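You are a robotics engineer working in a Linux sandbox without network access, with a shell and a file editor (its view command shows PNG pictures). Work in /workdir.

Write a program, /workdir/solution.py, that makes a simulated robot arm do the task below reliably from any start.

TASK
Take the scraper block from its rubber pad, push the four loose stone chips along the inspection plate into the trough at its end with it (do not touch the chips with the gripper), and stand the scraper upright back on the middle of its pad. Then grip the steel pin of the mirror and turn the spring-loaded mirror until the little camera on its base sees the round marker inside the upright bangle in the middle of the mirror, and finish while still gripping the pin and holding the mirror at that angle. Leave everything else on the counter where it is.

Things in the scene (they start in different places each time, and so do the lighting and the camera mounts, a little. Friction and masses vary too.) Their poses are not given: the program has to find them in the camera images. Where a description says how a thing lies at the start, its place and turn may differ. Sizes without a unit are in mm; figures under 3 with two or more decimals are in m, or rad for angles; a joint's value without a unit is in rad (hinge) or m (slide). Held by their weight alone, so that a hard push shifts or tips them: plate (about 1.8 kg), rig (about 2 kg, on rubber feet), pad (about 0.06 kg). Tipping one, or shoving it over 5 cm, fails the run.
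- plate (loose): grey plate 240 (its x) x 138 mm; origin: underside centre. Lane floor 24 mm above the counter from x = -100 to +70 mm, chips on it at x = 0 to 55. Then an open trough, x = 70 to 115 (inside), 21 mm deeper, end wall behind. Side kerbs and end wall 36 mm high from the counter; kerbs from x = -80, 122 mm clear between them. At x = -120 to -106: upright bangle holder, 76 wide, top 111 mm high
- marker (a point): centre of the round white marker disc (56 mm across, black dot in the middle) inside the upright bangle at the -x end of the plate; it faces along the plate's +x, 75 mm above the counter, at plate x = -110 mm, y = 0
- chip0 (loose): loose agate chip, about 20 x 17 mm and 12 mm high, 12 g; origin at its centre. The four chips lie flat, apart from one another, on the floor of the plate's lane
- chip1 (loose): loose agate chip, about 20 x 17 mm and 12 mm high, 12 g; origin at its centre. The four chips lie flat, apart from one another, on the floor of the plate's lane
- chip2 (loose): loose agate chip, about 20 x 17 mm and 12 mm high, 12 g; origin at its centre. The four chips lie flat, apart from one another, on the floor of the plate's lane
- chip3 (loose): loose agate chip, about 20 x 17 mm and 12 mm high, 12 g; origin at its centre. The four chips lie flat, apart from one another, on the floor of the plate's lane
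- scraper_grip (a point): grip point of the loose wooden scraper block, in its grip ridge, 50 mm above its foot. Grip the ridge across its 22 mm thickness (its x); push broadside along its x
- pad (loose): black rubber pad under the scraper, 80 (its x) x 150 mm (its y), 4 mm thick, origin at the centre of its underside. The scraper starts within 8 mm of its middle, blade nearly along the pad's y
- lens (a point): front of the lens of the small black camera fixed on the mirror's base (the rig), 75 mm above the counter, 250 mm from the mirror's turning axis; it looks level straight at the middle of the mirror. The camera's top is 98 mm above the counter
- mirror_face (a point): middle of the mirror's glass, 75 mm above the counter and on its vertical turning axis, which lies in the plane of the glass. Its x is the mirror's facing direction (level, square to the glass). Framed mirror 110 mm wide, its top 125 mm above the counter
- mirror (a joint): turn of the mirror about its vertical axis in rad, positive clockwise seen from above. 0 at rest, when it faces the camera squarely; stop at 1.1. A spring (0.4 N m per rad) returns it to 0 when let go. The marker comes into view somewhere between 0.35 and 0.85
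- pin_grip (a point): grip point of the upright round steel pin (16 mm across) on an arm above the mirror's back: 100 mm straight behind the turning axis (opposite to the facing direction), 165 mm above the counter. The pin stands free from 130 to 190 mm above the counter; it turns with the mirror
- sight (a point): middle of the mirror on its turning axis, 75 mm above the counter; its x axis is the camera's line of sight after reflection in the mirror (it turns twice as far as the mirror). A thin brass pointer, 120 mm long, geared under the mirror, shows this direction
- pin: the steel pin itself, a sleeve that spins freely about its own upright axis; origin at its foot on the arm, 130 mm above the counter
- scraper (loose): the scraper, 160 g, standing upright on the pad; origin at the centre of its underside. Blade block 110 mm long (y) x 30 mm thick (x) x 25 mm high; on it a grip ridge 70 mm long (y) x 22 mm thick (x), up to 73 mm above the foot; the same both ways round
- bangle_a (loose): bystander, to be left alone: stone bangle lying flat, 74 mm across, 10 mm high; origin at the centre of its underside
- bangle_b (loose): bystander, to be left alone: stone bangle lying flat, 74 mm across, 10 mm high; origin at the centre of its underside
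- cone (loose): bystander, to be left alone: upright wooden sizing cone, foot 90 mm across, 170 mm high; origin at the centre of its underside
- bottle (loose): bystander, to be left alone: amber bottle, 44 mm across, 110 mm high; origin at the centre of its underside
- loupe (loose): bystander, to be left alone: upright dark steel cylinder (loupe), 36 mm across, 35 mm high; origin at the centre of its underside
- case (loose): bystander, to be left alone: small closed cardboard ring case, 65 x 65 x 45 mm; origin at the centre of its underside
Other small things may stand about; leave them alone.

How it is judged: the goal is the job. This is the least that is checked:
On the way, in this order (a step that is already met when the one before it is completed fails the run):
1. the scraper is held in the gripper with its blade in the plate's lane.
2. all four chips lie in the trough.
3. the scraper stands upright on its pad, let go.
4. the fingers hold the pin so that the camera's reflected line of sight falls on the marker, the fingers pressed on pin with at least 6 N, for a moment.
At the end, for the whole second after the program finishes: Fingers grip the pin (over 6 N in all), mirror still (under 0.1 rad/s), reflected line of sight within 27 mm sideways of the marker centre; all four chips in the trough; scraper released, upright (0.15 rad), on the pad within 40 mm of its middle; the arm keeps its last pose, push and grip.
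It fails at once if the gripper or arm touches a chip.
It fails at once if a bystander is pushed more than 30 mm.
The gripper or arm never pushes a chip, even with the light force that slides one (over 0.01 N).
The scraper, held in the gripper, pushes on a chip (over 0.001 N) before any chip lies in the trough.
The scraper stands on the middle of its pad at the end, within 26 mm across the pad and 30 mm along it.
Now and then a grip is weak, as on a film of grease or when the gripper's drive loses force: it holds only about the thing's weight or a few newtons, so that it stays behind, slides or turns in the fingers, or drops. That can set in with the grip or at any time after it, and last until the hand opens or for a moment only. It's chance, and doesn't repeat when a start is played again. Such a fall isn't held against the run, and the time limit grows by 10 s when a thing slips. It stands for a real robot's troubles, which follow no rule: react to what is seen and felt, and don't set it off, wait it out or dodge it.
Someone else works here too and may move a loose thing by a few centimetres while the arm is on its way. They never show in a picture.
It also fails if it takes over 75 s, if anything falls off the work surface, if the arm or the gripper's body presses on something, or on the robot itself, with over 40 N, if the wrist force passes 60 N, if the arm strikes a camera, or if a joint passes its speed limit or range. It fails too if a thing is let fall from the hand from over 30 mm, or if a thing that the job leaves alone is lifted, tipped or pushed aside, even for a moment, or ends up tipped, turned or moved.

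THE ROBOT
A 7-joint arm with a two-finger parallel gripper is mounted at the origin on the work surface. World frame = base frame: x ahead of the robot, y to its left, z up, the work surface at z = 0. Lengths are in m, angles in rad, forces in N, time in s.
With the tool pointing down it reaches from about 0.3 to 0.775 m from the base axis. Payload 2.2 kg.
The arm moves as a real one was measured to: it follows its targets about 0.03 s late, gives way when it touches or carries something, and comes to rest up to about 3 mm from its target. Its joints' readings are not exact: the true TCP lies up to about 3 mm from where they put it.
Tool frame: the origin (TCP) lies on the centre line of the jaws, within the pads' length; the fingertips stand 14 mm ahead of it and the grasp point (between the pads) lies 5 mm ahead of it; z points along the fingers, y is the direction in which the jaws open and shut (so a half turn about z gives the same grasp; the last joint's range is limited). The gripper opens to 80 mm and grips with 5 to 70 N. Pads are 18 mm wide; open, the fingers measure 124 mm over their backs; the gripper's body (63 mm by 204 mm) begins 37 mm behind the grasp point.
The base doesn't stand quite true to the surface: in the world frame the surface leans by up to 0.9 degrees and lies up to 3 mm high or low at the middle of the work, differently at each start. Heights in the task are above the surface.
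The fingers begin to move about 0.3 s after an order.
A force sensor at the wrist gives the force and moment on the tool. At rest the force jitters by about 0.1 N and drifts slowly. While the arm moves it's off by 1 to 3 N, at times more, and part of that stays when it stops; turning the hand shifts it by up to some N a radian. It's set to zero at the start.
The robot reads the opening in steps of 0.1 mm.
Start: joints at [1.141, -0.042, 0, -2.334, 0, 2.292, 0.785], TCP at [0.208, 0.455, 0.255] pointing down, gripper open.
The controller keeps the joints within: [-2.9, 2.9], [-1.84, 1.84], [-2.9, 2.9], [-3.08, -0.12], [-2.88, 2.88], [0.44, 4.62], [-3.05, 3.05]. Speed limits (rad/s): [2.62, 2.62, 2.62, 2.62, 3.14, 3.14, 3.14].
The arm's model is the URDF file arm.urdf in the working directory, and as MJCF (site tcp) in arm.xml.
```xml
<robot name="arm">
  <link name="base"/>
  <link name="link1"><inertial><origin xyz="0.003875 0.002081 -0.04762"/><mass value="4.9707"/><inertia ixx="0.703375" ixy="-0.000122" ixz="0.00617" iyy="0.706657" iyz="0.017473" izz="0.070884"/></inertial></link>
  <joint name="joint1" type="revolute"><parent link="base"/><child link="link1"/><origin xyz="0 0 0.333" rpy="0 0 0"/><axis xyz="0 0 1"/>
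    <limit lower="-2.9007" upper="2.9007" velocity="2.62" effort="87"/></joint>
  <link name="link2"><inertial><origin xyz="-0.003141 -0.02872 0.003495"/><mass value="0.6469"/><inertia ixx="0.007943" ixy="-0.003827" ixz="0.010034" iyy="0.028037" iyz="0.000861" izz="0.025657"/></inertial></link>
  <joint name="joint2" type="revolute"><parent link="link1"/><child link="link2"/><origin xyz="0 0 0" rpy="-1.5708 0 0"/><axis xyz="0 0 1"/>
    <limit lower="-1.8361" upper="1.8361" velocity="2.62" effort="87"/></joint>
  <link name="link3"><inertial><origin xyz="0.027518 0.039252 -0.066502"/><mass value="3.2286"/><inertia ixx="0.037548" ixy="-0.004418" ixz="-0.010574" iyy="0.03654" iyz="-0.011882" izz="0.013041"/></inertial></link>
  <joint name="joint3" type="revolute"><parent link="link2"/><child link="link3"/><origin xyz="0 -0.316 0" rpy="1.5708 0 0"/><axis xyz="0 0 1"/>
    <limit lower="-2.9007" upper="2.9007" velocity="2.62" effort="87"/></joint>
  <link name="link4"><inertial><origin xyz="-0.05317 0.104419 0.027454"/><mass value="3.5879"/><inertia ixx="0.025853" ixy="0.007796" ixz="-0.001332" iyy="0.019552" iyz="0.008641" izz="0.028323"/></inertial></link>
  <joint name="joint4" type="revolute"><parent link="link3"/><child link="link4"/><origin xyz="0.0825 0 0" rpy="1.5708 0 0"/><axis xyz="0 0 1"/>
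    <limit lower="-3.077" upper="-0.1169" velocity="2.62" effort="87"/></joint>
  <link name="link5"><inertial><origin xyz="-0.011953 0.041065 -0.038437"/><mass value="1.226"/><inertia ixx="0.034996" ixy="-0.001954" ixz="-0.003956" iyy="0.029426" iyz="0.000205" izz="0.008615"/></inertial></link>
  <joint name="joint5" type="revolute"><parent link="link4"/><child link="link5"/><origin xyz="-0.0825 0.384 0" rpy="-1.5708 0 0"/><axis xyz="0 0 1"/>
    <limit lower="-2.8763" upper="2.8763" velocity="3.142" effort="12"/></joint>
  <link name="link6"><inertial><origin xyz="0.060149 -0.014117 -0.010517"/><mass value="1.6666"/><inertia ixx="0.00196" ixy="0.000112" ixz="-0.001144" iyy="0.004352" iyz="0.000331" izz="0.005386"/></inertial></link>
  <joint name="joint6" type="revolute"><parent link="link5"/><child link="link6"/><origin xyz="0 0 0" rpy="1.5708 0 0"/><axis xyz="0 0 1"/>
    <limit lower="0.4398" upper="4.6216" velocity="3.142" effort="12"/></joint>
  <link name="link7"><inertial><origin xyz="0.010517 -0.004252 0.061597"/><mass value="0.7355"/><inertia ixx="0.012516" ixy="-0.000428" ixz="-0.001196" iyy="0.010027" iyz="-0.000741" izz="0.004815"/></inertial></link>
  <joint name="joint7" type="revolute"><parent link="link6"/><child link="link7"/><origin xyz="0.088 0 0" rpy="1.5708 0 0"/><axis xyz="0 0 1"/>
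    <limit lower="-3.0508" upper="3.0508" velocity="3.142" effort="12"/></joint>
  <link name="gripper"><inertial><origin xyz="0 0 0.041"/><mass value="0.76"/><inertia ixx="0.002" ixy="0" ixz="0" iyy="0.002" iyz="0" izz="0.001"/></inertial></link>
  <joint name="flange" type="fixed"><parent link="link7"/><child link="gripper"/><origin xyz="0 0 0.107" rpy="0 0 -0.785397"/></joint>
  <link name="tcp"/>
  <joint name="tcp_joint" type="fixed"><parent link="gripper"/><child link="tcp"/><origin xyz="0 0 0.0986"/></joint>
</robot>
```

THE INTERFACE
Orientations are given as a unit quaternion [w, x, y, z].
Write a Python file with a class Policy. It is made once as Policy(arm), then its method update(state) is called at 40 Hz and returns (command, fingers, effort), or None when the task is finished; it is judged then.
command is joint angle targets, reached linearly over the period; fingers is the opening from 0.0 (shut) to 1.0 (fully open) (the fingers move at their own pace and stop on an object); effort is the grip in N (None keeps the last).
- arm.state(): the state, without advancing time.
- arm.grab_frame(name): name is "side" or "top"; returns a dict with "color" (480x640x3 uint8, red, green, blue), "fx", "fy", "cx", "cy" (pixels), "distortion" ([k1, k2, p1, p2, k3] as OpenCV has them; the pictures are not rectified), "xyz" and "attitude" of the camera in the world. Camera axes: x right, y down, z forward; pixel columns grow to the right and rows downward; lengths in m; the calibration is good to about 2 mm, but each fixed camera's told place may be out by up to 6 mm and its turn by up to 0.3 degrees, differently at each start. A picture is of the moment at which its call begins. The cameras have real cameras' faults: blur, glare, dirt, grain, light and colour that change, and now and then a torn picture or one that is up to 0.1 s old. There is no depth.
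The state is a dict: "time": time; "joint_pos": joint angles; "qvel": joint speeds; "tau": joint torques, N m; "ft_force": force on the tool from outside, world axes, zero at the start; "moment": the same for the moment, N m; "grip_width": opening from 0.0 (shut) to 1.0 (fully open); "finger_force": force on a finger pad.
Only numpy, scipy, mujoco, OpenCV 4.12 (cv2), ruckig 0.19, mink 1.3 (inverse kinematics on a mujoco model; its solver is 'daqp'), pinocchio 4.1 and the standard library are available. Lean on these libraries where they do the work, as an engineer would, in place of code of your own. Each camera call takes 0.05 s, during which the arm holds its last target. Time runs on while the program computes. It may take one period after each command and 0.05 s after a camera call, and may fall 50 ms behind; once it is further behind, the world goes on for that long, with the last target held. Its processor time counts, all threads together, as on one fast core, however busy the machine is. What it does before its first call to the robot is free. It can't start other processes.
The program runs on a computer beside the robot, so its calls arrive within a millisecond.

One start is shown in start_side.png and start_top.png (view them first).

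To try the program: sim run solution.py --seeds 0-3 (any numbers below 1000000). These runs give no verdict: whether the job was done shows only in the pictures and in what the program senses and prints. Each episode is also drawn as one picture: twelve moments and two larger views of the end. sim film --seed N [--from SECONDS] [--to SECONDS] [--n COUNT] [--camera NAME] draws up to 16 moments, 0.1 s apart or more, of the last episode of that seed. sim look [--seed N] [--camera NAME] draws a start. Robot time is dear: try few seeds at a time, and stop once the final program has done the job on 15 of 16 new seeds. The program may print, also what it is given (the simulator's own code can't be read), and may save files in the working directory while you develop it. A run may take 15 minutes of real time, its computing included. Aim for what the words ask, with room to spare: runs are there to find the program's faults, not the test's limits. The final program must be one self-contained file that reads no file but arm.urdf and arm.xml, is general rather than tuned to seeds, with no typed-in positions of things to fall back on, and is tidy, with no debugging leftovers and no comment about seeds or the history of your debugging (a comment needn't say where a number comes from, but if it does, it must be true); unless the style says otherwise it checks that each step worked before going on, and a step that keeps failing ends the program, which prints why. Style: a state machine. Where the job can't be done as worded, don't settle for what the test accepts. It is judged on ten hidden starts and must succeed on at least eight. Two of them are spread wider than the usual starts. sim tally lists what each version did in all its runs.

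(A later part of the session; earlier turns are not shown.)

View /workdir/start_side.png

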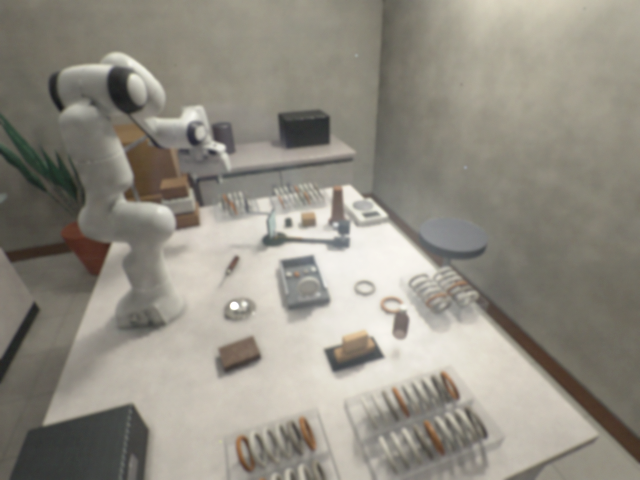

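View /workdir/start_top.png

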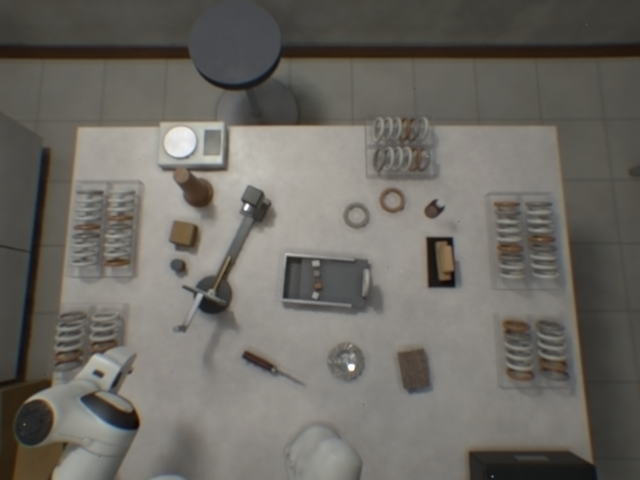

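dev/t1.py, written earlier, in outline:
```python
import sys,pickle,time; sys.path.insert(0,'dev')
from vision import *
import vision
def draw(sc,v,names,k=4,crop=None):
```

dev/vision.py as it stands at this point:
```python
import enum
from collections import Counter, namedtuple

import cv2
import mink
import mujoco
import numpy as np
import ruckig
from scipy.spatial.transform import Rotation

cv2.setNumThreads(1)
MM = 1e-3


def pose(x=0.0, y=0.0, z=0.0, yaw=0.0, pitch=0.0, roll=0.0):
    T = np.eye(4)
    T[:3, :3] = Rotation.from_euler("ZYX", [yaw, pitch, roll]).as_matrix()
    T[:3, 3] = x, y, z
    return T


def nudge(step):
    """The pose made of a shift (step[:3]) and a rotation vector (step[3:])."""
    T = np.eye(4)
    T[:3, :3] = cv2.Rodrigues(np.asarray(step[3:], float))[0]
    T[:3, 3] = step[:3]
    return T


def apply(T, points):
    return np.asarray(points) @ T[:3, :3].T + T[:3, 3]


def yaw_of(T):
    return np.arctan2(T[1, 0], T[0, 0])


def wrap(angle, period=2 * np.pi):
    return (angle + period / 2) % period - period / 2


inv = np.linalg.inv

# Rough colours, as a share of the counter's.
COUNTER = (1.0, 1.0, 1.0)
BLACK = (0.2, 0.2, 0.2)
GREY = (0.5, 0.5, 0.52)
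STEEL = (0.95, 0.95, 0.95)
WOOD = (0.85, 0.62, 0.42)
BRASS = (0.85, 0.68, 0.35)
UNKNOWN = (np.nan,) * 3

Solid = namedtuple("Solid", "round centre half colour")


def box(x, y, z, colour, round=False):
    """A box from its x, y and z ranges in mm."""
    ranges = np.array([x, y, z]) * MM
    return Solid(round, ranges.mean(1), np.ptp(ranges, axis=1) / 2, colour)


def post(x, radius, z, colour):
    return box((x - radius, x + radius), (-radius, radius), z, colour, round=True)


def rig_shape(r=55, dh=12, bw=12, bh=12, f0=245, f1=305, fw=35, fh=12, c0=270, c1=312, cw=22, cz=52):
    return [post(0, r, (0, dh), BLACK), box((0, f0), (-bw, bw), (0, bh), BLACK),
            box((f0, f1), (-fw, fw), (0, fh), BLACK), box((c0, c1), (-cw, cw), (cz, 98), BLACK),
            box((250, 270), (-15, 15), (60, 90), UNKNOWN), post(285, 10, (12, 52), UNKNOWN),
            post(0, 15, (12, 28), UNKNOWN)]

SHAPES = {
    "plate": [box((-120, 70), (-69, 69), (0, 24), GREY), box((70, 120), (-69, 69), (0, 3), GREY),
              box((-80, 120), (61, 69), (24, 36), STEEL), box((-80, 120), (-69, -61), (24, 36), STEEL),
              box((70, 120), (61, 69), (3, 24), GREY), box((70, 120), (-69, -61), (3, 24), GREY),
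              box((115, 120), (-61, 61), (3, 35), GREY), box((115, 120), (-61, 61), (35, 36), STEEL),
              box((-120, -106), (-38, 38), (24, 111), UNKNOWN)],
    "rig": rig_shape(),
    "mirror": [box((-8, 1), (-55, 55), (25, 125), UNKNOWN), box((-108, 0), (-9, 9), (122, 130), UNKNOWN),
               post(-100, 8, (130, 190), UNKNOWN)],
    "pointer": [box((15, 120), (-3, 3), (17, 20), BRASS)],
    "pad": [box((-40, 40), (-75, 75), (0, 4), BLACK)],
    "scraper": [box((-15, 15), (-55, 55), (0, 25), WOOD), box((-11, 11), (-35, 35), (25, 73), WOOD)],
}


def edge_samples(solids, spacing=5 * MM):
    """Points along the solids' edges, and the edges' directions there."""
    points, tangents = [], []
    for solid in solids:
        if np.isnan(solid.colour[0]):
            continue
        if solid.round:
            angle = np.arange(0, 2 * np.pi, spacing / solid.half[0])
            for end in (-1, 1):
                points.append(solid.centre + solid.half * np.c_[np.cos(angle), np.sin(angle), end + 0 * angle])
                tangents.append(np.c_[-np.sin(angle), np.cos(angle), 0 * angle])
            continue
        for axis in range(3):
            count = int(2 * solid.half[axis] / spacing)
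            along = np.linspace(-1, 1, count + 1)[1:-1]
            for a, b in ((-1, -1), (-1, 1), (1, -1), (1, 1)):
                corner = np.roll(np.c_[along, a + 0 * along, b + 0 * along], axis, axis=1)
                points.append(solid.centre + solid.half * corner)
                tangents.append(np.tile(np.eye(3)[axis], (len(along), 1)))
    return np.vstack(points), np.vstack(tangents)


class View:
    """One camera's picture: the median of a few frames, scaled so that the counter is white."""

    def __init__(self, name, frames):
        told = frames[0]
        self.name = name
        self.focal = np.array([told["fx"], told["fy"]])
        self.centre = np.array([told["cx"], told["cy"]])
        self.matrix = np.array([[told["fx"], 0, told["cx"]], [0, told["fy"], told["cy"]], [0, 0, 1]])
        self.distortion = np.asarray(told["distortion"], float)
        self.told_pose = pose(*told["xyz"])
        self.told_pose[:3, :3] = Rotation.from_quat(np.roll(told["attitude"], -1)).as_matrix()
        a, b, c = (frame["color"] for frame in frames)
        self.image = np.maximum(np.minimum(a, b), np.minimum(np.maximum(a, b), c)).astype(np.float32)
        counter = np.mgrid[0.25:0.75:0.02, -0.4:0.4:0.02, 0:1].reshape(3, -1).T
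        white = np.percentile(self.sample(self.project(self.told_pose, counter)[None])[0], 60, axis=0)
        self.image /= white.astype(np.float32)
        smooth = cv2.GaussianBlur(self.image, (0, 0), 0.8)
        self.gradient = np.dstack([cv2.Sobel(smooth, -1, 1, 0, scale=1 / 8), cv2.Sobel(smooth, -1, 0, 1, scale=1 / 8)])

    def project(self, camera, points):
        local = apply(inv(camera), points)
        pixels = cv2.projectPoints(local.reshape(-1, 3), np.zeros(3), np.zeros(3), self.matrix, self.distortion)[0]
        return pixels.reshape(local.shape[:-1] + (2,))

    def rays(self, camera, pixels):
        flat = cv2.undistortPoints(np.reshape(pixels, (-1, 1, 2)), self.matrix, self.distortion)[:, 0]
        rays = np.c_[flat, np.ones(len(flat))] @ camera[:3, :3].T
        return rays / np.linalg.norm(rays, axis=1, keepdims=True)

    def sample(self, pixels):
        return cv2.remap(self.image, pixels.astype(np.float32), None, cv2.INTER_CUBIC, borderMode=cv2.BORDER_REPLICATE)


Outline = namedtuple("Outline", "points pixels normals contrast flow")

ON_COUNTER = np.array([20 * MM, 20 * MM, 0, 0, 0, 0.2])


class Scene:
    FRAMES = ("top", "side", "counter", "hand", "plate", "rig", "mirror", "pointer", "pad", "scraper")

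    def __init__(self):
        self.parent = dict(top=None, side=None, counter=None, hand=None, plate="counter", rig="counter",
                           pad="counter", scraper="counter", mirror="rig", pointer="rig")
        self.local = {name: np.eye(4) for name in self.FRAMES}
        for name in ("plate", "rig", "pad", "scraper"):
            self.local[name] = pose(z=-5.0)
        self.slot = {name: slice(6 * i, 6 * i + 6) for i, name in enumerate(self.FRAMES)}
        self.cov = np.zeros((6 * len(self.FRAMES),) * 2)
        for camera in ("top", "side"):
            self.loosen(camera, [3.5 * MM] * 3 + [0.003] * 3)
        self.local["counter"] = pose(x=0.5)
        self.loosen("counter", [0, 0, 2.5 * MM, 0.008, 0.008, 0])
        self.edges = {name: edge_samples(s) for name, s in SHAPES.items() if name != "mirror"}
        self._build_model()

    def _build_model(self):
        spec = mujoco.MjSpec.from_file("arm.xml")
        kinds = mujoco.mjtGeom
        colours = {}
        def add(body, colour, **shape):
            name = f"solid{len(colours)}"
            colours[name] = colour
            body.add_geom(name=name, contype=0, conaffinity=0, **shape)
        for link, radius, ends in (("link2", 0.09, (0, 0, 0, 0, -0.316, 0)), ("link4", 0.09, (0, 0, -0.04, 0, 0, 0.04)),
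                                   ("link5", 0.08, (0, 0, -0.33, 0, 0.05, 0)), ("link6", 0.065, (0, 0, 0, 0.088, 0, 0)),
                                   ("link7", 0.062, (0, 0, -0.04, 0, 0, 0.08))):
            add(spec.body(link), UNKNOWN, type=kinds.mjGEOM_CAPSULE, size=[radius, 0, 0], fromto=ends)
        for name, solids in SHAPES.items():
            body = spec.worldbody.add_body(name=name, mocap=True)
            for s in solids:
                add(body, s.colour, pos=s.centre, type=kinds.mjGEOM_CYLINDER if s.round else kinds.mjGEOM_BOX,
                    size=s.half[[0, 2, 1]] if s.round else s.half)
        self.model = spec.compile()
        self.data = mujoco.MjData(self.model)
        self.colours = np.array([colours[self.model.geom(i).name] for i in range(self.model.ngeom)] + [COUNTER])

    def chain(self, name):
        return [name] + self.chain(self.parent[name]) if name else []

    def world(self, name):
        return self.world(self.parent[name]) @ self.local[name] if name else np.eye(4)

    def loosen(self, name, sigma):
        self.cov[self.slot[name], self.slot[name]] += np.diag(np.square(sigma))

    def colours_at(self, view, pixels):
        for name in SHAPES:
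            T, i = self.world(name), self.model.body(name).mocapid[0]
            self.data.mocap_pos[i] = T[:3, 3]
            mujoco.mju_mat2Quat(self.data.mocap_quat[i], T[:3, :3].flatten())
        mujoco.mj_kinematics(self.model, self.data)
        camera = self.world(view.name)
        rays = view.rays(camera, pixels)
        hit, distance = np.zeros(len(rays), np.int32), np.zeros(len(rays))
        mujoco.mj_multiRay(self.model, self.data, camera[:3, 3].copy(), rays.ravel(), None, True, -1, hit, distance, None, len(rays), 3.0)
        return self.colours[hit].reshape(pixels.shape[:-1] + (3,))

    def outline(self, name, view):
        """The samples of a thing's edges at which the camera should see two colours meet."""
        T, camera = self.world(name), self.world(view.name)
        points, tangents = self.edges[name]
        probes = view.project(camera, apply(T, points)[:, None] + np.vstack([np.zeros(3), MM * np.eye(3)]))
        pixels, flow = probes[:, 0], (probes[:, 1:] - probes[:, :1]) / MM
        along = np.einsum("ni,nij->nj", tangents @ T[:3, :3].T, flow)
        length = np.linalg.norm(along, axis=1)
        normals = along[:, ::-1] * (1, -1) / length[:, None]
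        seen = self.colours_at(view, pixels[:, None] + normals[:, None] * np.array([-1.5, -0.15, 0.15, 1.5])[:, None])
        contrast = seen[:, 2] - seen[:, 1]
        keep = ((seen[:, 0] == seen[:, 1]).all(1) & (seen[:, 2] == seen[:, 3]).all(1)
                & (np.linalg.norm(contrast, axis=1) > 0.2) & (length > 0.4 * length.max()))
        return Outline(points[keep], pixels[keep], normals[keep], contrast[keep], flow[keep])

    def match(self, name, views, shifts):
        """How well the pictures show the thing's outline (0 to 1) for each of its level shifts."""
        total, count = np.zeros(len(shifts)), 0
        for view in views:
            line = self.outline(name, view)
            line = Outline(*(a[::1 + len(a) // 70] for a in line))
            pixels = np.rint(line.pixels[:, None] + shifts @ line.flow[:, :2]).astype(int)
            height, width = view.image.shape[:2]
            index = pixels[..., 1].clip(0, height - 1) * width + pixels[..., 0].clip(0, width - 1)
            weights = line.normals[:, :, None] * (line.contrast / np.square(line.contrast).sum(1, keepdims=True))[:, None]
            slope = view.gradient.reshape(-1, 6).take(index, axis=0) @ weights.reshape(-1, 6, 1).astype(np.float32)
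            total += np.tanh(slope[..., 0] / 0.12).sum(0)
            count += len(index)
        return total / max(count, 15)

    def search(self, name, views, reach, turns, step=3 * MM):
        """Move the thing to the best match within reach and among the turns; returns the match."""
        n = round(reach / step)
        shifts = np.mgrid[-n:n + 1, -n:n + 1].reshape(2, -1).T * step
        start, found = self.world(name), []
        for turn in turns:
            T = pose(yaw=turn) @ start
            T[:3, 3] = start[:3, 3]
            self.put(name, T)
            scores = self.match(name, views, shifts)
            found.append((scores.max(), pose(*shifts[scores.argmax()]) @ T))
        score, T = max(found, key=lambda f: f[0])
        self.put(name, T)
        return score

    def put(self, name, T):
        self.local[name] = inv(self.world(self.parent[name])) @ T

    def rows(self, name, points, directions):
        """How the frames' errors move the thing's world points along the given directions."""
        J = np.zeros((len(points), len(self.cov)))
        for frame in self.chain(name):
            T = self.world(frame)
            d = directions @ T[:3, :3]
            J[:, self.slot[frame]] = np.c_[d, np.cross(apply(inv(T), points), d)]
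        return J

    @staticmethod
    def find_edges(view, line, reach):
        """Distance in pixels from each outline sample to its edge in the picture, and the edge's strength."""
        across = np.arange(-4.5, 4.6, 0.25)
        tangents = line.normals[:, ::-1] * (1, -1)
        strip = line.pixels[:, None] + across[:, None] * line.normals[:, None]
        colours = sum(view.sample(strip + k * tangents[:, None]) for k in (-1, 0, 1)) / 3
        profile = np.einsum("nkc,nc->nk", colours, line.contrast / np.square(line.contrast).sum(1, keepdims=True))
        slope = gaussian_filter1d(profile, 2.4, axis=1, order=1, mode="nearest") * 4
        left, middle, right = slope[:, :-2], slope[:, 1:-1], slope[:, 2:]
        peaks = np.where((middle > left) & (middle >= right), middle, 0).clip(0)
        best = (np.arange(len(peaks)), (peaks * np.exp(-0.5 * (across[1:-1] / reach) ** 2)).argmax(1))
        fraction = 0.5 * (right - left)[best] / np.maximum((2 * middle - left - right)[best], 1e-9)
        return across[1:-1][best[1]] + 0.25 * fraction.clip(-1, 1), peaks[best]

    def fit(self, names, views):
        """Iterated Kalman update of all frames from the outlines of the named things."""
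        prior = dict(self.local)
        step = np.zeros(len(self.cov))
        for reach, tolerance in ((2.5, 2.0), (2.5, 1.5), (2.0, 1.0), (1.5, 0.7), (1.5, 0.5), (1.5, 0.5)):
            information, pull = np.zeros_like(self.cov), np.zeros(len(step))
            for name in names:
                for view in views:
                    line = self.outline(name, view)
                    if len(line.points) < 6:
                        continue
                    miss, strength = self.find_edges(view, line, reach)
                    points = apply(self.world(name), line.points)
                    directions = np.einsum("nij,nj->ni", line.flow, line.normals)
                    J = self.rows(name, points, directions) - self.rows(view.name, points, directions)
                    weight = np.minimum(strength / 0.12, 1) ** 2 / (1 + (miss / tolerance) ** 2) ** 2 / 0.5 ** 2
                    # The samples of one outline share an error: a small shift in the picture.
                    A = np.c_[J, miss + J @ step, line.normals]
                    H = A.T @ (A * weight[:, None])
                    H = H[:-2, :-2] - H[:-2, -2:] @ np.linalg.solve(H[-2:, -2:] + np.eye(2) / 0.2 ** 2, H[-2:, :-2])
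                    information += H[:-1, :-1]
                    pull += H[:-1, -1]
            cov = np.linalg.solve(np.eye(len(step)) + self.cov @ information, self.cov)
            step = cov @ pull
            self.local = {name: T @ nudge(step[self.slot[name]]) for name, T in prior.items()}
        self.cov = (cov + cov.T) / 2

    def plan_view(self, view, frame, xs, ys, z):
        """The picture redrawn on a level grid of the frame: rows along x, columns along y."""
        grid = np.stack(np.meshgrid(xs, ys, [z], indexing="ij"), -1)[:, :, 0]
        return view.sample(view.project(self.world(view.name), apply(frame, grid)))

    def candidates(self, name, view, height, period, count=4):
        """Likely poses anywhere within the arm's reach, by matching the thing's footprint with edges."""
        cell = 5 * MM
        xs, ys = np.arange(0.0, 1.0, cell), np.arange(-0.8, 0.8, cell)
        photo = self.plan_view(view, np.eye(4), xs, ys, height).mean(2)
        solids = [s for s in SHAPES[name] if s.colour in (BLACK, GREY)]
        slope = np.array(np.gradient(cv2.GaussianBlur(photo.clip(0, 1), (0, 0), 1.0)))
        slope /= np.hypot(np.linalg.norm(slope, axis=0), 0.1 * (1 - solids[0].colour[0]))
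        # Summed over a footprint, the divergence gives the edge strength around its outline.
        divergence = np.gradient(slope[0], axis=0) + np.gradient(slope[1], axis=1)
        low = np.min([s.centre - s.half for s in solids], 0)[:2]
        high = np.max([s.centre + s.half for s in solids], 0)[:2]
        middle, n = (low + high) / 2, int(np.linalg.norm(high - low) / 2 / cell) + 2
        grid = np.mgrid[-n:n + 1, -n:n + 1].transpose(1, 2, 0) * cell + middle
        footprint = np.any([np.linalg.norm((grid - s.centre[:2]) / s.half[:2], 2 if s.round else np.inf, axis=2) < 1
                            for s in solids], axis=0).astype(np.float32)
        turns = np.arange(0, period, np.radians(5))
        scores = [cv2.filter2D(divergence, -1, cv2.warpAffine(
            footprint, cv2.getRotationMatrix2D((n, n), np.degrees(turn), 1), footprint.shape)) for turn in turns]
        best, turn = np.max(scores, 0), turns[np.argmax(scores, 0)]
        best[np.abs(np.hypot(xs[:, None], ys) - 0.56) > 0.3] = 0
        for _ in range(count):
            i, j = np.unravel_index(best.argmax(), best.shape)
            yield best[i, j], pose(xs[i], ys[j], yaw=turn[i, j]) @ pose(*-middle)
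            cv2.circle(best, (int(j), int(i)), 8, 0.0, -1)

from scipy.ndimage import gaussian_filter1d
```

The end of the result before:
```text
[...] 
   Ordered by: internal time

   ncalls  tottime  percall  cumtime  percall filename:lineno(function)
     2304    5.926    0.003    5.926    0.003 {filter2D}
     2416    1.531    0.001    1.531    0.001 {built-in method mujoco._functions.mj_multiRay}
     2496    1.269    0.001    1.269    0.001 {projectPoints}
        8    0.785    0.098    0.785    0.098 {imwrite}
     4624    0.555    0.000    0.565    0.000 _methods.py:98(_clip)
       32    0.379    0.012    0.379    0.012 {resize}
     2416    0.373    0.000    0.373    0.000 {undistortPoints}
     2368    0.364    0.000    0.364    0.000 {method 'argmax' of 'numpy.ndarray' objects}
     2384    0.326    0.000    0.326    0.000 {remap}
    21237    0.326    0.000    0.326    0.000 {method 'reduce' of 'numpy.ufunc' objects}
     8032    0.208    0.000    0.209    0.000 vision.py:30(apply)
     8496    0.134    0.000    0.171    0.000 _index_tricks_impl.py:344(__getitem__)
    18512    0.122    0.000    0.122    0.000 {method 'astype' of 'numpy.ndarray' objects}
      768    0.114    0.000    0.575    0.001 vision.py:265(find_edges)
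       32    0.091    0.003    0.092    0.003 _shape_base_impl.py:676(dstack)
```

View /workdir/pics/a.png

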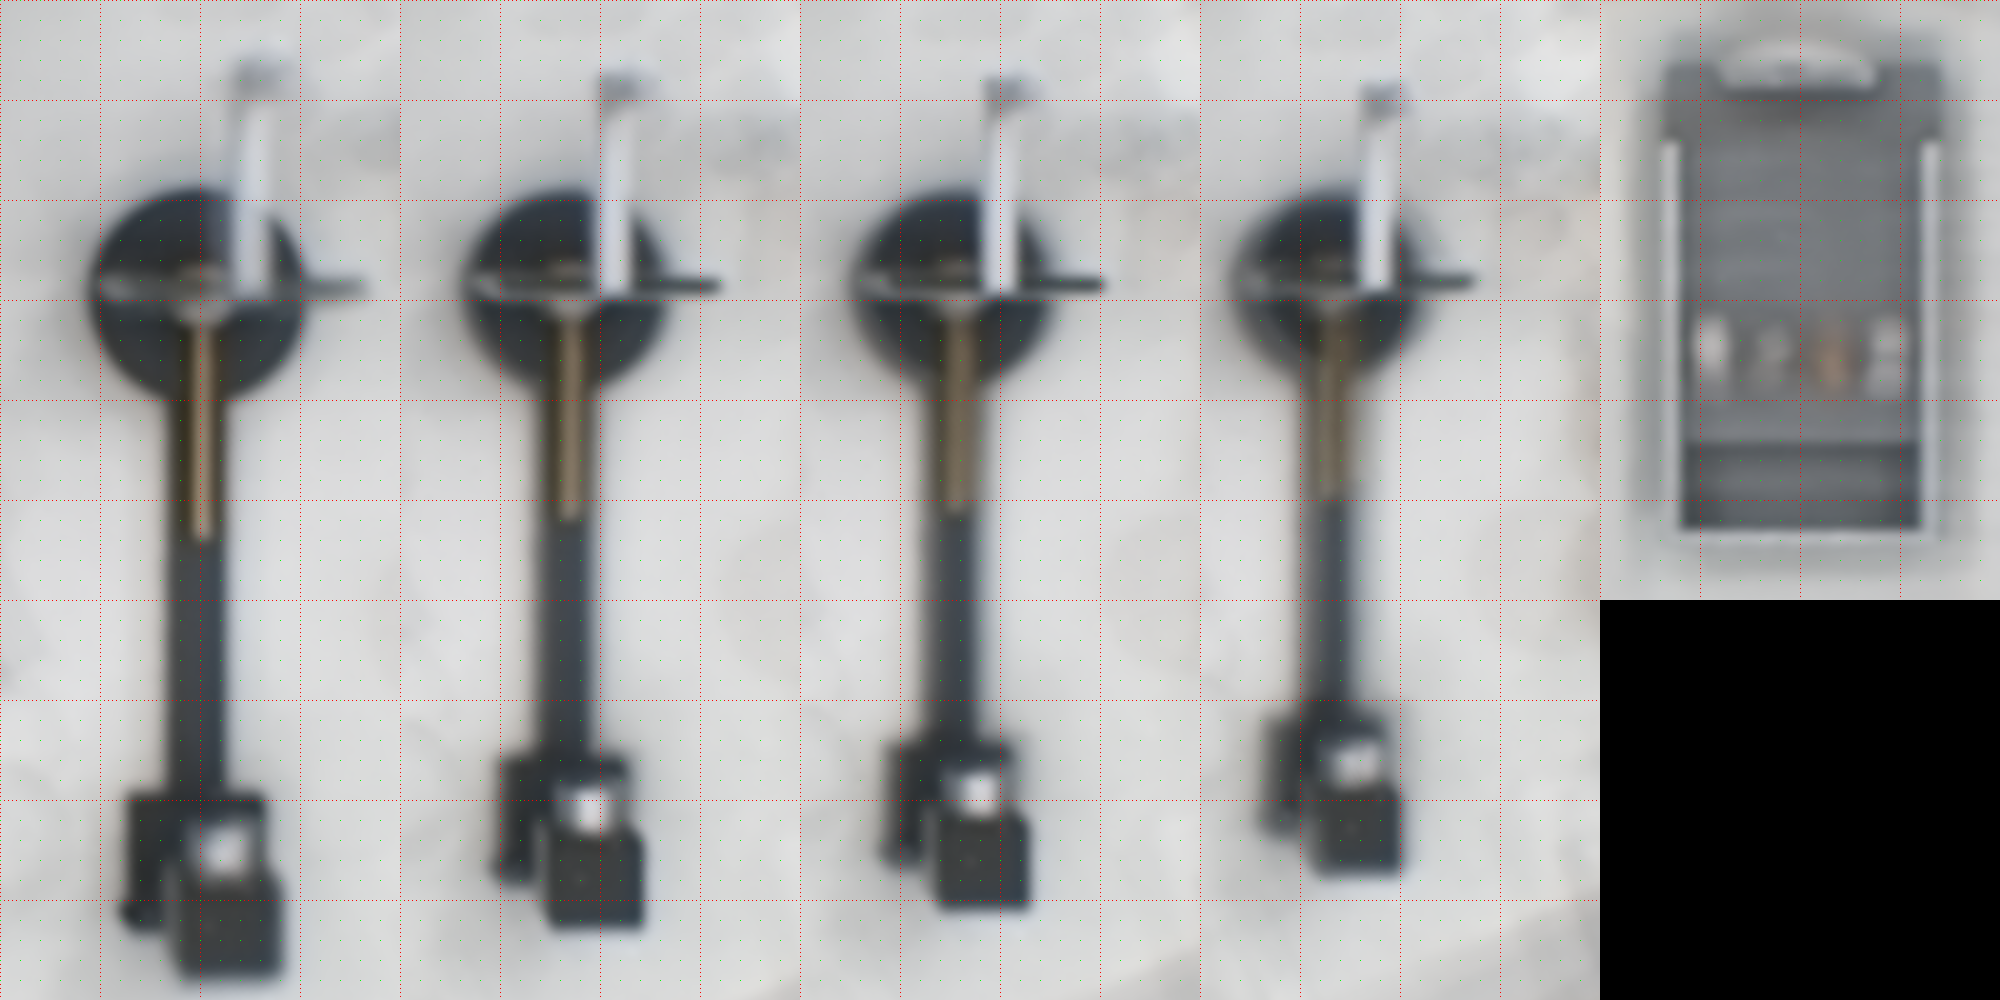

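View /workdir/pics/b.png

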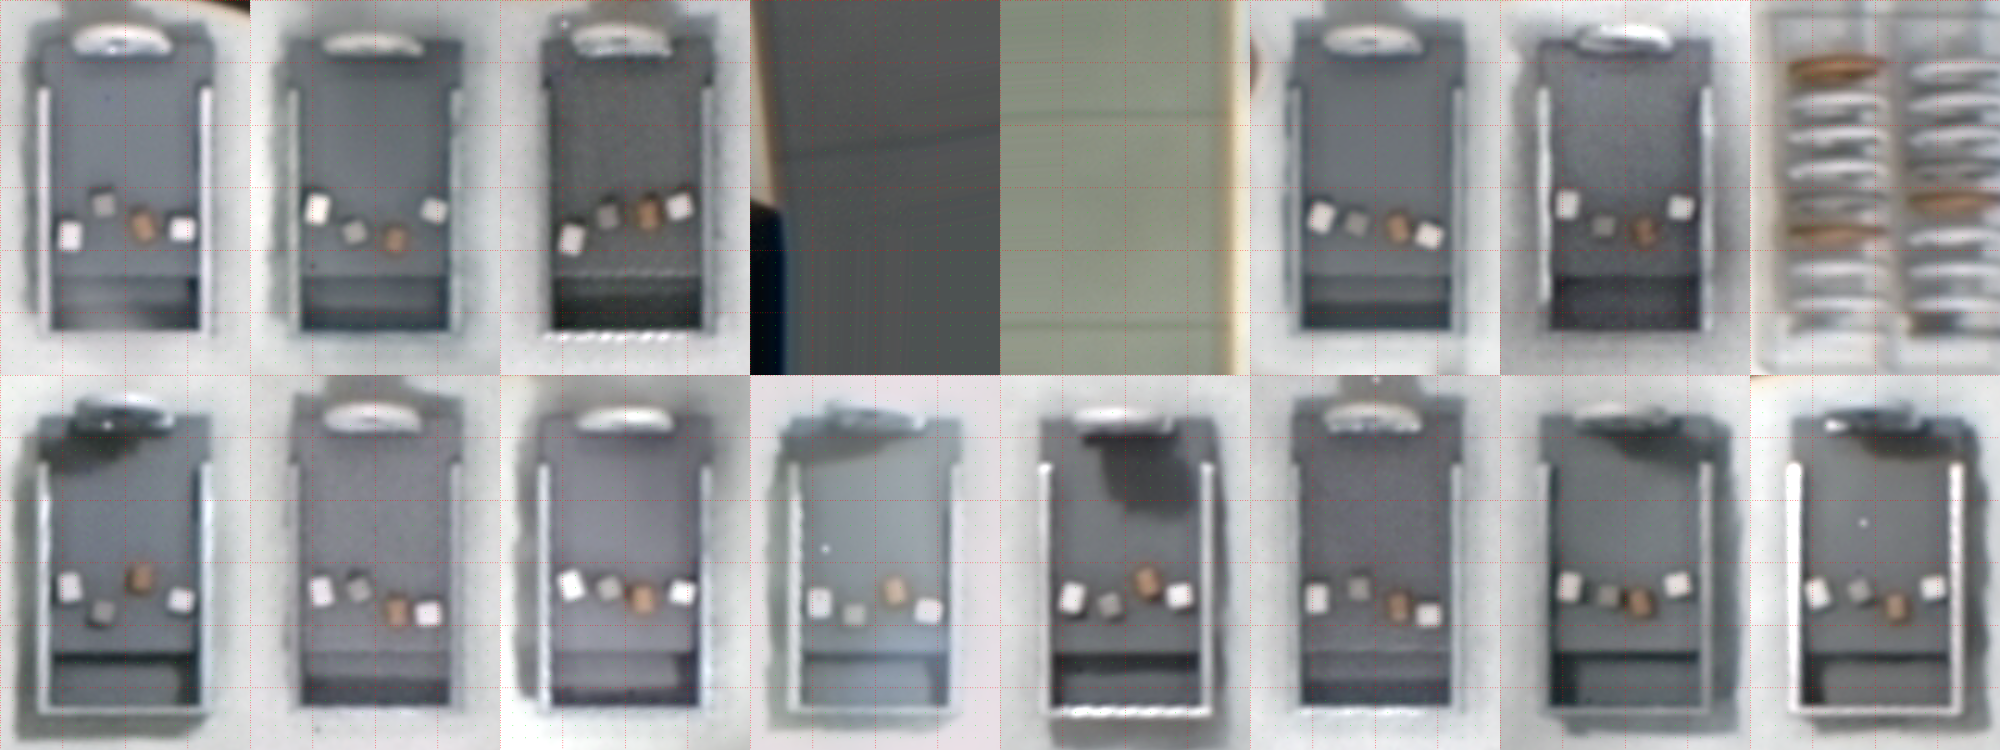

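```bash
cd /workdir; export OPENBLAS_NUM_THREADS=1; python3 - <<'E'
s=open('dev/vision.py').read()
a=s.index('    def candidates'); b=s.index('from scipy.ndimage')
s=s[:a]+'''    def candidates(self, name, view, height, period, count=4):
        """Likely poses anywhere within the arm's reach, by matching the thing's dark plan with edges."""
        cell = 5 * MM
        xs, ys = np.arange(0.1, 0.95, cell), np.arange(-0.7, 0.7, cell)
        slope = np.array(np.gradient(self.plan_view(view, np.eye(4), xs, ys, height).mean(2).clip(0, 1)))
        solids = [s for s in SHAPES[name] if s.colour is not UNKNOWN]
        slope /= np.hypot(np.linalg.norm(slope, axis=0), 0.1 * (1 - solids[0].colour[0]))
        # Summed over a region, the divergence gives the edge strength around its outline.
        divergence = np.gradient(slope[0], axis=0) + np.gradient(slope[1], axis=1)
        low = np.min([s.centre - s.half for s in solids], 0)[:2]
        high = np.max([s.centre + s.half for s in solids], 0)[:2]
        middle, n = (low + high) / 2, int(np.linalg.norm(high - low) / 2 / cell) + 2
        grid = np.mgrid[-n:n + 1, -n:n + 1].transpose(1, 2, 0) * cell + middle
        dark = np.zeros(grid.shape[:2], np.float32)
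        for s in solids:
            inside = np.linalg.norm((grid - s.centre[:2]) / s.half[:2], 2 if s.round else np.inf, axis=2) < 1
            dark[inside] = s.colour is not STEEL
        turns = np.arange(0, period, np.radians(4))
        scores = [cv2.filter2D(divergence, -1, cv2.warpAffine(
            dark, cv2.getRotationMatrix2D((n, n), np.degrees(turn), 1), dark.shape),
            borderType=cv2.BORDER_CONSTANT) for turn in turns]
        best, turn = np.max(scores, 0), turns[np.argmax(scores, 0)]
        for _ in range(count):
            i, j = np.unravel_index(best.argmax(), best.shape)
            yield best[i, j], pose(xs[i], ys[j], yaw=turn[i, j]) @ pose(*-middle)
            cv2.circle(best, (int(j), int(i)), 5, 0.0, -1)

'''+s[b:]
s=s.replace("bw=12, bh=12, f0=245, f1=305","bw=14, bh=10, f0=246, f1=310").replace("c1=312","c1=314")
s=s.replace("post(0, 15, (12, 28), UNKNOWN)]","post(0, 15, (12, 28), UNKNOWN), box((296, 320), (-42, 42), (0, 6), UNKNOWN)]")
open('dev/vision.py','w').write(s)
E
python3 dev/t1.py | grep rig
cat > dev/t3.py <<'E'
from t1 import *
import inspect
D={k:v.default for k,v in inspect.signature(rig_shape).parameters.items()}
S=[survey(s,False) for s in range(16)]
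def cost(D):
    SHAPES['rig']=rig_shape(**D); c=[]
    for sc,vs in S:
        sc.edges['rig']=edge_samples(SHAPES['rig'],.002); q=sc.data.qpos.copy(); sc._build_model(); sc.data.qpos[:]=q
        for v in vs:
            m,st=sc.find_edges(v,sc.outline('rig',v),2.); c+=list(np.log1p((m/.5)**2))
    return np.mean(c)
for it in range(4):
    best=cost(D)
    for k in D:
        for d in(1,-1):
            while True:
                E=dict(D);E[k]+=d;c=cost(E)
                if c<best-2e-4 and E[k]>3:D,best=E,c
                else:break
    print(best,D); cost(D); S=[survey(s,False) for s in range(16)]
E
timeout 900 python3 dev/t3.py
```

```text
0 rig 0.69/109.78 0.55/86.32 0.54/82.64 | plate 0.89/71.32 0.66/71.32 0.44/81.24 | pad 0.94/76.31 0.61/47.16 0.49/44.22 0.98 t=0.92
1 rig 0.85/127.64 0.69/80.56 0.67/95.46 | plate 0.91/85.02 0.69/85.02 0.48/66.73 | pad 0.92/69.07 0.53/46.83 0.49/49.26 0.94 t=0.86
2 rig 0.91/132.21 0.74/98.19 0.71/89.89 | plate 0.95/116.77 0.69/116.77 0.59/75.15 | pad 0.93/72.23 0.59/51.31 0.55/46.90 0.97 t=0.85
3 rig 0.84/123.84 0.67/91.32 0.66/74.89 | plate 0.84/83.43 0.62/63.23 0.58/83.43 | pad 0.95/73.71 0.61/44.20 0.51/52.59 0.99 t=0.86
4 rig 0.82/127.70 0.65/95.82 0.58/81.87 | plate 0.93/77.12 0.80/77.12 0.32/78.92 | pad 0.97/79.19 0.53/44.76 0.49/44.27 0.96 t=0.83
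5 rig 0.87/137.49 0.70/98.43 0.64/90.22 | plate 0.91/104.57 0.65/104.57 0.55/69.15 | pad 0.94/77.11 0.57/48.55 0.55/42.74 0.98 t=0.85
6 rig 0.88/140.68 0.68/98.21 0.62/77.24 | plate 0.94/87.98 0.81/87.98 0.37/82.33 | pad 0.92/65.81 0.59/48.77 0.55/49.34 0.89 t=0.80
7 rig 0.85/121.90 0.71/78.79 0.39/77.37 | plate 0.94/81.50 0.67/81.50 0.30/77.13 | pad 0.95/75.59 0.65/55.01 0.53/49.41 0.97 t=0.84
8 rig 0.91/136.35 0.73/98.39 0.64/81.82 | plate 0.94/94.60 0.83/70.60 0.81/94.60 | pad 0.92/72.47 0.78/63.87 0.49/43.96 0.88 t=0.83
9 rig 0.87/123.55 0.69/106.97 0.68/97.99 | plate 0.87/100.19 0.63/100.19 0.50/79.88 | pad 0.90/67.10 0.72/44.54 0.52/44.85 0.94 t=0.79
10 rig 0.86/133.12 0.73/100.39 0.67/91.37 | plate 0.91/68.66 0.66/68.66 0.50/67.81 | pad 0.97/77.34 0.52/44.55 0.44/46.09 0.99 t=0.85
11 rig 0.84/129.89 0.66/95.65 0.60/72.68 | plate 0.84/88.89 0.77/65.76 0.67/88.89 | pad 0.90/66.03 0.41/43.09 0.38/44.07 0.88 t=0.82
12 rig 0.89/122.60 0.65/84.24 0.64/96.39 | plate 0.96/100.15 0.80/100.15 0.77/84.51 | pad 0.95/67.58 0.74/56.96 0.69/51.44 0.81 t=0.81
13 rig 0.81/117.55 0.65/99.53 0.61/77.48 | plate 0.94/110.60 0.67/110.60 0.56/81.76 | pad 0.89/63.04 0.70/45.34 0.56/52.38 0.91 t=0.85
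14 rig 0.84/126.65 0.63/91.71 0.61/80.71 | plate 0.86/100.42 0.81/100.42 0.75/76.53 | pad 0.96/76.49 0.71/54.62 0.71/50.99 0.85 t=0.82
15 rig 0.88/134.94 0.69/91.39 0.64/90.94 | plate 0.95/87.34 0.82/87.34 0.43/73.05 | pad 0.94/73.99 0.74/51.32 0.59/53.11 0.77 t=0.81
0.6219294814696595 {'r': 54, 'dh': 7, 'bw': 14, 'bh': 8, 'f0': 249, 'f1': 310, 'fw': 34, 'fh': 10, 'c0': 270, 'c1': 315, 'cw': 22, 'cz': 52}
0.46738913332328014 {'r': 54, 'dh': 5, 'bw': 14, 'bh': 6, 'f0': 250, 'f1': 311, 'fw': 34, 'fh': 7, 'c0': 271, 'c1': 315, 'cw': 22, 'cz': 52}
0.43336731491371866 {'r': 54, 'dh': 4, 'bw': 14, 'bh': 5, 'f0': 250, 'f1': 311, 'fw': 34, 'fh': 6, 'c0': 272, 'c1': 316, 'cw': 22, 'cz': 52}
0.3984125169084999 {'r': 54, 'dh': 4, 'bw': 15, 'bh': 4, 'f0': 250, 'f1': 311, 'fw': 34, 'fh': 6, 'c0': 272, 'c1': 316, 'cw': 22, 'cz': 52}
```

```bash
cd /workdir; export OPENBLAS_NUM_THREADS=1; cat > dev/t4.py <<'E'
from t1 import *
S=[survey(s,False) for s in range(16)]
for sc,vs in S:
    for v in vs: v.raw=v.image.copy()
for g in(1,1.5,2.2):
  for n in('pad','scraper','plate'):
    for i in(0,1):
        M=[]
        for sc,vs in S:
            v=vs[i];v.image=v.raw**g;l=sc.outline(n,v);m,st=sc.find_edges(v,l,2.);M.append(np.mean((m*np.sign(l.contrast.sum(1))).clip(-1.2,1.2)))
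        print(g,n,v.name,'shift toward bright %.2f +- %.2f'%(np.mean(M),np.std(M)))
# colour fringes: per-channel shift of the pad outline
for i in (0,1):
  for n in('pad','rig'):
    out=[]
    for sc,vs in S:
        v=vs[i];l=sc.outline(n,v);o=[]
        for c in range(3):
            v.image=np.ascontiguousarray(v.raw[...,[c,c,c]]);m,st=sc.find_edges(v,l,2.);o.append(np.linalg.lstsq(l.normals,m.clip(-1.5,1.5))[0])
        out.append(np.r_[o[0]-o[1],o[2]-o[1],l.pixels.mean(0)-v.centre])
    print(v.name,n,np.mean(out,0),np.std(out,0))
E
python3 dev/t4.py
```

```text
1 pad top shift toward bright -0.39 +- 0.06
1 pad side shift toward bright -0.35 +- 0.09
1 scraper top shift toward bright 0.09 +- 0.12
1 scraper side shift toward bright -0.10 +- 0.22
1 plate top shift toward bright 0.09 +- 0.07
1 plate side shift toward bright 0.31 +- 0.29
1.5 pad top shift toward bright -0.10 +- 0.08
1.5 pad side shift toward bright 0.09 +- 0.14
1.5 scraper top shift toward bright 0.33 +- 0.08
1.5 scraper side shift toward bright 0.18 +- 0.23
1.5 plate top shift toward bright 0.19 +- 0.08
1.5 plate side shift toward bright 0.46 +- 0.31
2.2 pad top shift toward bright 0.19 +- 0.12
2.2 pad side shift toward bright 0.51 +- 0.17
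2.2 scraper top shift toward bright 0.57 +- 0.10
2.2 scraper side shift toward bright 0.40 +- 0.22
2.2 plate top shift toward bright 0.31 +- 0.10
2.2 plate side shift toward bright 0.61 +- 0.32
top pad [  0.054   0.018  -0.06   -0.017 109.804  26.684] [ 0.011  0.016  0.012  0.017 19.804 24.091]
top rig [ -0.022   0.001   0.022  -0.    -46.103  -6.401] [ 0.014  0.011  0.012  0.01  22.433  9.705]
side pad [  0.009  -0.006  -0.036  -0.107  16.622 106.07 ] [ 0.038  0.067  0.052  0.05  21.358 18.708]
side rig [ 0.004  0.005 -0.031 -0.004  3.489  4.08 ] [ 0.019  0.02   0.032  0.034 10.375  9.243]
```

```bash
cd /workdir; export OPENBLAS_NUM_THREADS=1; python3 - <<'E'
s=open('dev/vision.py').read()
s=s.replace("colours = sum(view.sample(strip + k * tangents[:, None]) for k in (-1, 0, 1)) / 3","colours = np.mean([view.sample(strip + k * tangents[:, None]) for k in (-1, 0, 1)], 0).clip(0) ** 1.5")
a=s.index('def rig_shape');b=s.index('SHAPES = {')
s=s[:a]+'''def rig_shape(r=55, z0=2, dh=10, bw=15, bh=8, f0=248, f1=312, fw=35, fh=10, c0=270, c1=316, cw=23, cz=52):
    return [post(0, r, (z0, dh), BLACK), box((0, f0), (-bw, bw), (z0, bh), BLACK),
            box((f0, f1), (-fw, fw), (z0, fh), BLACK), box((c0, c1), (-cw, cw), (cz, 98), BLACK),
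            box((250, 270), (-15, 15), (60, 90), UNKNOWN), post(285, 10, (12, 52), UNKNOWN),
            post(0, 15, (12, 28), UNKNOWN), box((296, 320), (-42, 42), (0, 6), UNKNOWN)]

'''+s[b:]
open('dev/vision.py','w').write(s)
E
sed -i 's/E\[k\]>3/E[k]>=0 and min(E["dh"],E["bh"],E["fh"])>E["z0"]+1/; s/range(4):/range(3):/' dev/t3.py; timeout 900 python3 dev/t3.py
```

```text
0.3210012082768301 {'r': 55, 'z0': 2, 'dh': 8, 'bw': 15, 'bh': 8, 'f0': 249, 'f1': 312, 'fw': 35, 'fh': 9, 'c0': 270, 'c1': 316, 'cw': 23, 'cz': 52}
0.30913543316279946 {'r': 55, 'z0': 2, 'dh': 8, 'bw': 15, 'bh': 7, 'f0': 249, 'f1': 312, 'fw': 35, 'fh': 9, 'c0': 271, 'c1': 316, 'cw': 23, 'cz': 53}
0.3065107237368734 {'r': 55, 'z0': 2, 'dh': 7, 'bw': 15, 'bh': 7, 'f0': 249, 'f1': 312, 'fw': 35, 'fh': 8, 'c0': 271, 'c1': 317, 'cw': 23, 'cz': 53}
```

```bash
cd /workdir; python3 - <<'E'
s=open('dev/vision.py').read()
a=s.index('def rig_shape');b=s.index('SHAPES = {')
s=s[:a]+s[b:]
s=s.replace('''"rig": rig_shape(),''','''"rig": [post(0, 55, (2, 8), BLACK), box((0, 249), (-15, 15), (2, 8), BLACK),
            box((249, 312), (-35, 35), (2, 8), BLACK), box((271, 316), (-23, 23), (52, 98), BLACK),
            box((250, 271), (-15, 15), (60, 90), UNKNOWN), post(285, 10, (8, 52), UNKNOWN),
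            post(0, 15, (8, 28), UNKNOWN), box((296, 320), (-42, 42), (0, 6), UNKNOWN)],
    "hand": [box((-104, 104), (-33, 33), (35, 105), UNKNOWN), box((-36, 36), (-12, 12), (-10, 35), UNKNOWN)],''')
s=s.replace('if name != "mirror"}','if name not in ("mirror", "hand")}')
s=s.replace("from scipy.ndimage import gaussian_filter1d\n","").replace("from scipy.spatial","from scipy.ndimage import gaussian_filter1d\nfrom scipy.spatial")
open('dev/vision.py','w').write(s)
E
cat > dev/motion.py <<'E'

PERIOD = 1 / 40
FULL_OPENING = 80 * MM
# The hand frame: origin at the grasp point, x along the jaws' travel, z from the fingers to the wrist.
TCP_TO_HAND = np.array([[0, 1, 0, 0], [1, 0, 0, 0], [0, 0, -1, 5 * MM], [0, 0, 0, 1]])


def difference(goal, start):
    """Shift and rotation vector, in world axes, that lead from one pose to another."""
    return np.r_[goal[:3, 3] - start[:3, 3], Rotation.from_matrix(goal[:3, :3] @ start[:3, :3].T).as_rotvec()]


def displaced(T, step):
    """The pose shifted, and turned about its own origin, in world axes."""
    moved = nudge(step) @ T
    moved[:3, 3] = T[:3, 3] + step[:3]
    return moved


class Robot:
    """Moves the hand. The motions are generators that yield once per control period."""

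    def __init__(self):
        model = mujoco.MjModel.from_xml_path("arm.xml")
        self.planned, self.measured = mink.Configuration(model), mink.Configuration(model)
        self.reach = mink.FrameTask("tcp", "site", position_cost=1.0, orientation_cost=0.5)
        self.posture = mink.PostureTask(model, cost=[0, 0, 0.01, 0, 0, 0, 0])
        self.posture.set_target(np.zeros(7))
        self.limits = [mink.ConfigurationLimit(model, min_distance_from_limits=0.04)]
        self.state = None
        self.opening, self.effort = FULL_OPENING, 20.0
        self.trim = np.zeros(7)

    def sense(self, state):
        self.measured.update(state["joint_pos"])
        self.hand = self.measured.get_transform_frame_to_world("tcp", "site").as_matrix() @ TCP_TO_HAND
        if self.state is None:
            self.planned.update(state["joint_pos"])
            self.target = self.hand
        self.state = state
        self.force = np.array(state["ft_force"])
        self.width = state["grip_width"] * FULL_OPENING

    def command(self):
        return self.planned.q + self.trim, self.opening / FULL_OPENING, self.effort

    def aim(self, target):
        self.target = target
        self.reach.set_target(mink.SE3.from_matrix(target @ inv(TCP_TO_HAND)))
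        before = self.planned.q
        for _ in range(2):
            speed = mink.solve_ik(self.planned, [self.reach, self.posture], PERIOD, "daqp", 1e-6, limits=self.limits)
            self.planned.integrate_inplace(speed, PERIOD)
        change = self.planned.q - before
        self.planned.update(before + change / max(1.0, np.abs(change).max() / (2.0 * PERIOD)))

    def move(self, goal, speed=0.35, until=None):
        """Move in a straight line; returns True if `until` stopped it."""
        start, step = self.target, difference(goal, self.target)
        length = max(np.linalg.norm(step[:3]), 0.3 * np.linalg.norm(step[3:]), 1e-6)
        order, path = ruckig.InputParameter(1), ruckig.Trajectory(1)
        order.current_position, order.target_position = [0.0], [length]
        order.max_velocity, order.max_acceleration, order.max_jerk = [speed], [1.0], [8.0]
        ruckig.Ruckig(1).calculate(order, path)
        for time in np.arange(PERIOD, path.duration + PERIOD, PERIOD):
            self.aim(displaced(start, step * path.at_time(time)[0][0] / length))
            yield
            if until and until():
                return True
        return False

    def wait(self, seconds):
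        for _ in range(round(seconds / PERIOD)):
            yield

    def settle(self, seconds=0.4):
        """Trim the joint targets until the arm stands where it is meant to."""
        yield from self.wait(0.1)
        for _ in self.wait(seconds):
            self.trim = np.clip(self.trim + 0.15 * (self.planned.q - self.measured.q), -0.02, 0.02)
            yield
E
cat > dev/exp1_tail.py <<'E'

import pickle
class Policy:
    def __init__(s,arm):
        s.r=Robot();s.sc=Scene();s.arm=arm;s.g=s.run();s.log=[];s.looks=[];s.tag=''
    def update(s,st):
        s.r.sense(st); s.log.append((s.tag,st,s.r.hand,s.r.target))
        try: next(s.g)
        except StopIteration:
            pickle.dump((s.log,s.looks),open('data/exp1.pkl','wb')); return None
        return s.r.command()
    def look(s):
        fr={n:[s.arm.grab_frame(n) for _ in range(3)] for n in('top','side')}
        s.looks.append((s.tag,fr,s.r.state,s.r.hand)); s.sc.data.qpos[:]=s.r.state['joint_pos']; s.sc.local['hand']=s.r.hand
        return [View(n,f) for n,f in fr.items()]
    def run(s):
        r,sc=s.r,s.sc; views=s.look()
        for v in views: sc.local[v.name]=v.told_pose
        for n,h,per,flips in(('rig',.012,2*np.pi,[0]),('plate',.024,np.pi,[0,np.pi]),('pad',.004,np.pi,[0])):
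            res=[]
            for c,T in sc.candidates(n,views[0],h,per):
                for f in flips:
                    sc.put(n,T@pose(yaw=f)); q=sc.search(n,views[:1],.015,np.radians([-6,-3,0,3,6])); res.append((q,c,sc.world(n)))
            res.sort(key=lambda r:-r[0]); sc.put(n,res[0][2]); sc.loosen(n,ON_COUNTER)
        sc.put('scraper',sc.world('pad')@pose(z=.004)); q=sc.search('scraper',views[:1],.03,np.radians([-8,-4,0,4,8])); sc.loosen('scraper',ON_COUNTER)
        sc.fit(['rig','plate','pad','scraper'],views)
        yield
        S=sc.world('scraper')@pose(yaw=np.pi); r.opening=0
        s.tag='go'; yield from r.move(S@pose(z=.25)); yield from r.move(S@pose(z=.098)); s.tag='settle'; yield from r.settle(); s.look(); yield
        s.tag='touch';f=r.force[2]; yield from r.move(S@pose(z=.065),.015,lambda:r.force[2]-f>5)
        dz=(inv(S)@r.hand)[2,3]-.082; print('dz',dz); S=S@pose(z=dz)
        s.tag='up'; yield from r.move(S@pose(z=.095)); r.opening=.06; yield from r.wait(1)
        s.tag='down'; yield from r.move(S@pose(z=.058)); yield from r.settle()
        s.tag='close'; r.opening=0;r.effort=40; yield from r.wait(1.2)
        s.tag='lift'; yield from r.move(S@pose(z=.105)); yield from r.settle(); s.look(); yield
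        s.tag='carry'; yield from r.move(S@pose(z=.19))
        P=sc.world('plate')@pose(x=-.035,yaw=np.pi)
        yield from r.move(P@pose(z=.19)); yield from r.move(P@pose(z=.11)); yield from r.settle(); s.look(); yield
        s.tag='floor';f=r.force[2]; yield from r.move(P@pose(z=.07),.02,lambda:r.force[2]-f>5)
        z=(inv(P)@r.hand)[2,3]; print('floor',z-.082)
        s.tag='sweep'; yield from r.move(P@pose(z=z+.003)); yield from r.move(P@pose(x=-.1,z=z+.003),.07)
        s.tag='back'; yield from r.move(P@pose(x=-.09,z=.19)); yield from r.move(S@pose(z=.19)); yield from r.move(S@pose(z=.07)); yield from r.settle(); s.look(); yield
        s.tag='set';f=r.force[2]; yield from r.move(S@pose(z=.045),.02,lambda:r.force[2]-f>5)
        r.opening=.06; yield from r.wait(1); s.tag='topin'; yield from r.move(S@pose(z=.25))
        R=sc.world('rig'); G=lambda a,z=.165:R@pose(yaw=-a)@pose(x=-.1,z=z,yaw=-np.pi/2)
        yield from r.move(G(.03,.25)); yield from r.settle(); s.look(); yield
        yield from r.move(G(.03)); yield from r.settle(); s.tag='pin'; r.opening=0;r.effort=20; yield from r.wait(1.3); s.look(); yield
        m=apply(inv(R)@sc.world('plate'),[-.11,0,.075]); A=-np.arctan2(m[1],m[0])/2; print('A',A); s.tag='turn'
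        for u in np.linspace(0,1,80): r.aim(G(.03+(A-.03)*(3*u*u-2*u**3))); yield
        s.tag='hold'; yield from r.wait(.5); s.look(); yield
E
cat dev/vision.py dev/motion.py dev/exp1_tail.py > dev/exp1.py; time sim run dev/exp1.py --seeds 9
```

```text
seed 9: ran (35.94 s, 0.89 s of it while the program computed)
  peaks (forces smoothed over 0.04 s; joint_speed as a share of its limit): {'wrist_N': 5.93, 'joint_speed': 0.38}; upsets: ['rig was moved 22 mm at 29.4 s']
  printed:
    dz 0.00025622321809275206
    floor -0.0009373835990384438
    A 0.6191268574892391
seed 9 drawn, picture: /workdir/pics/film_17_9.png
1 run

real	0m57.461s
user	0m0.030s
sys	0m0.004s
```

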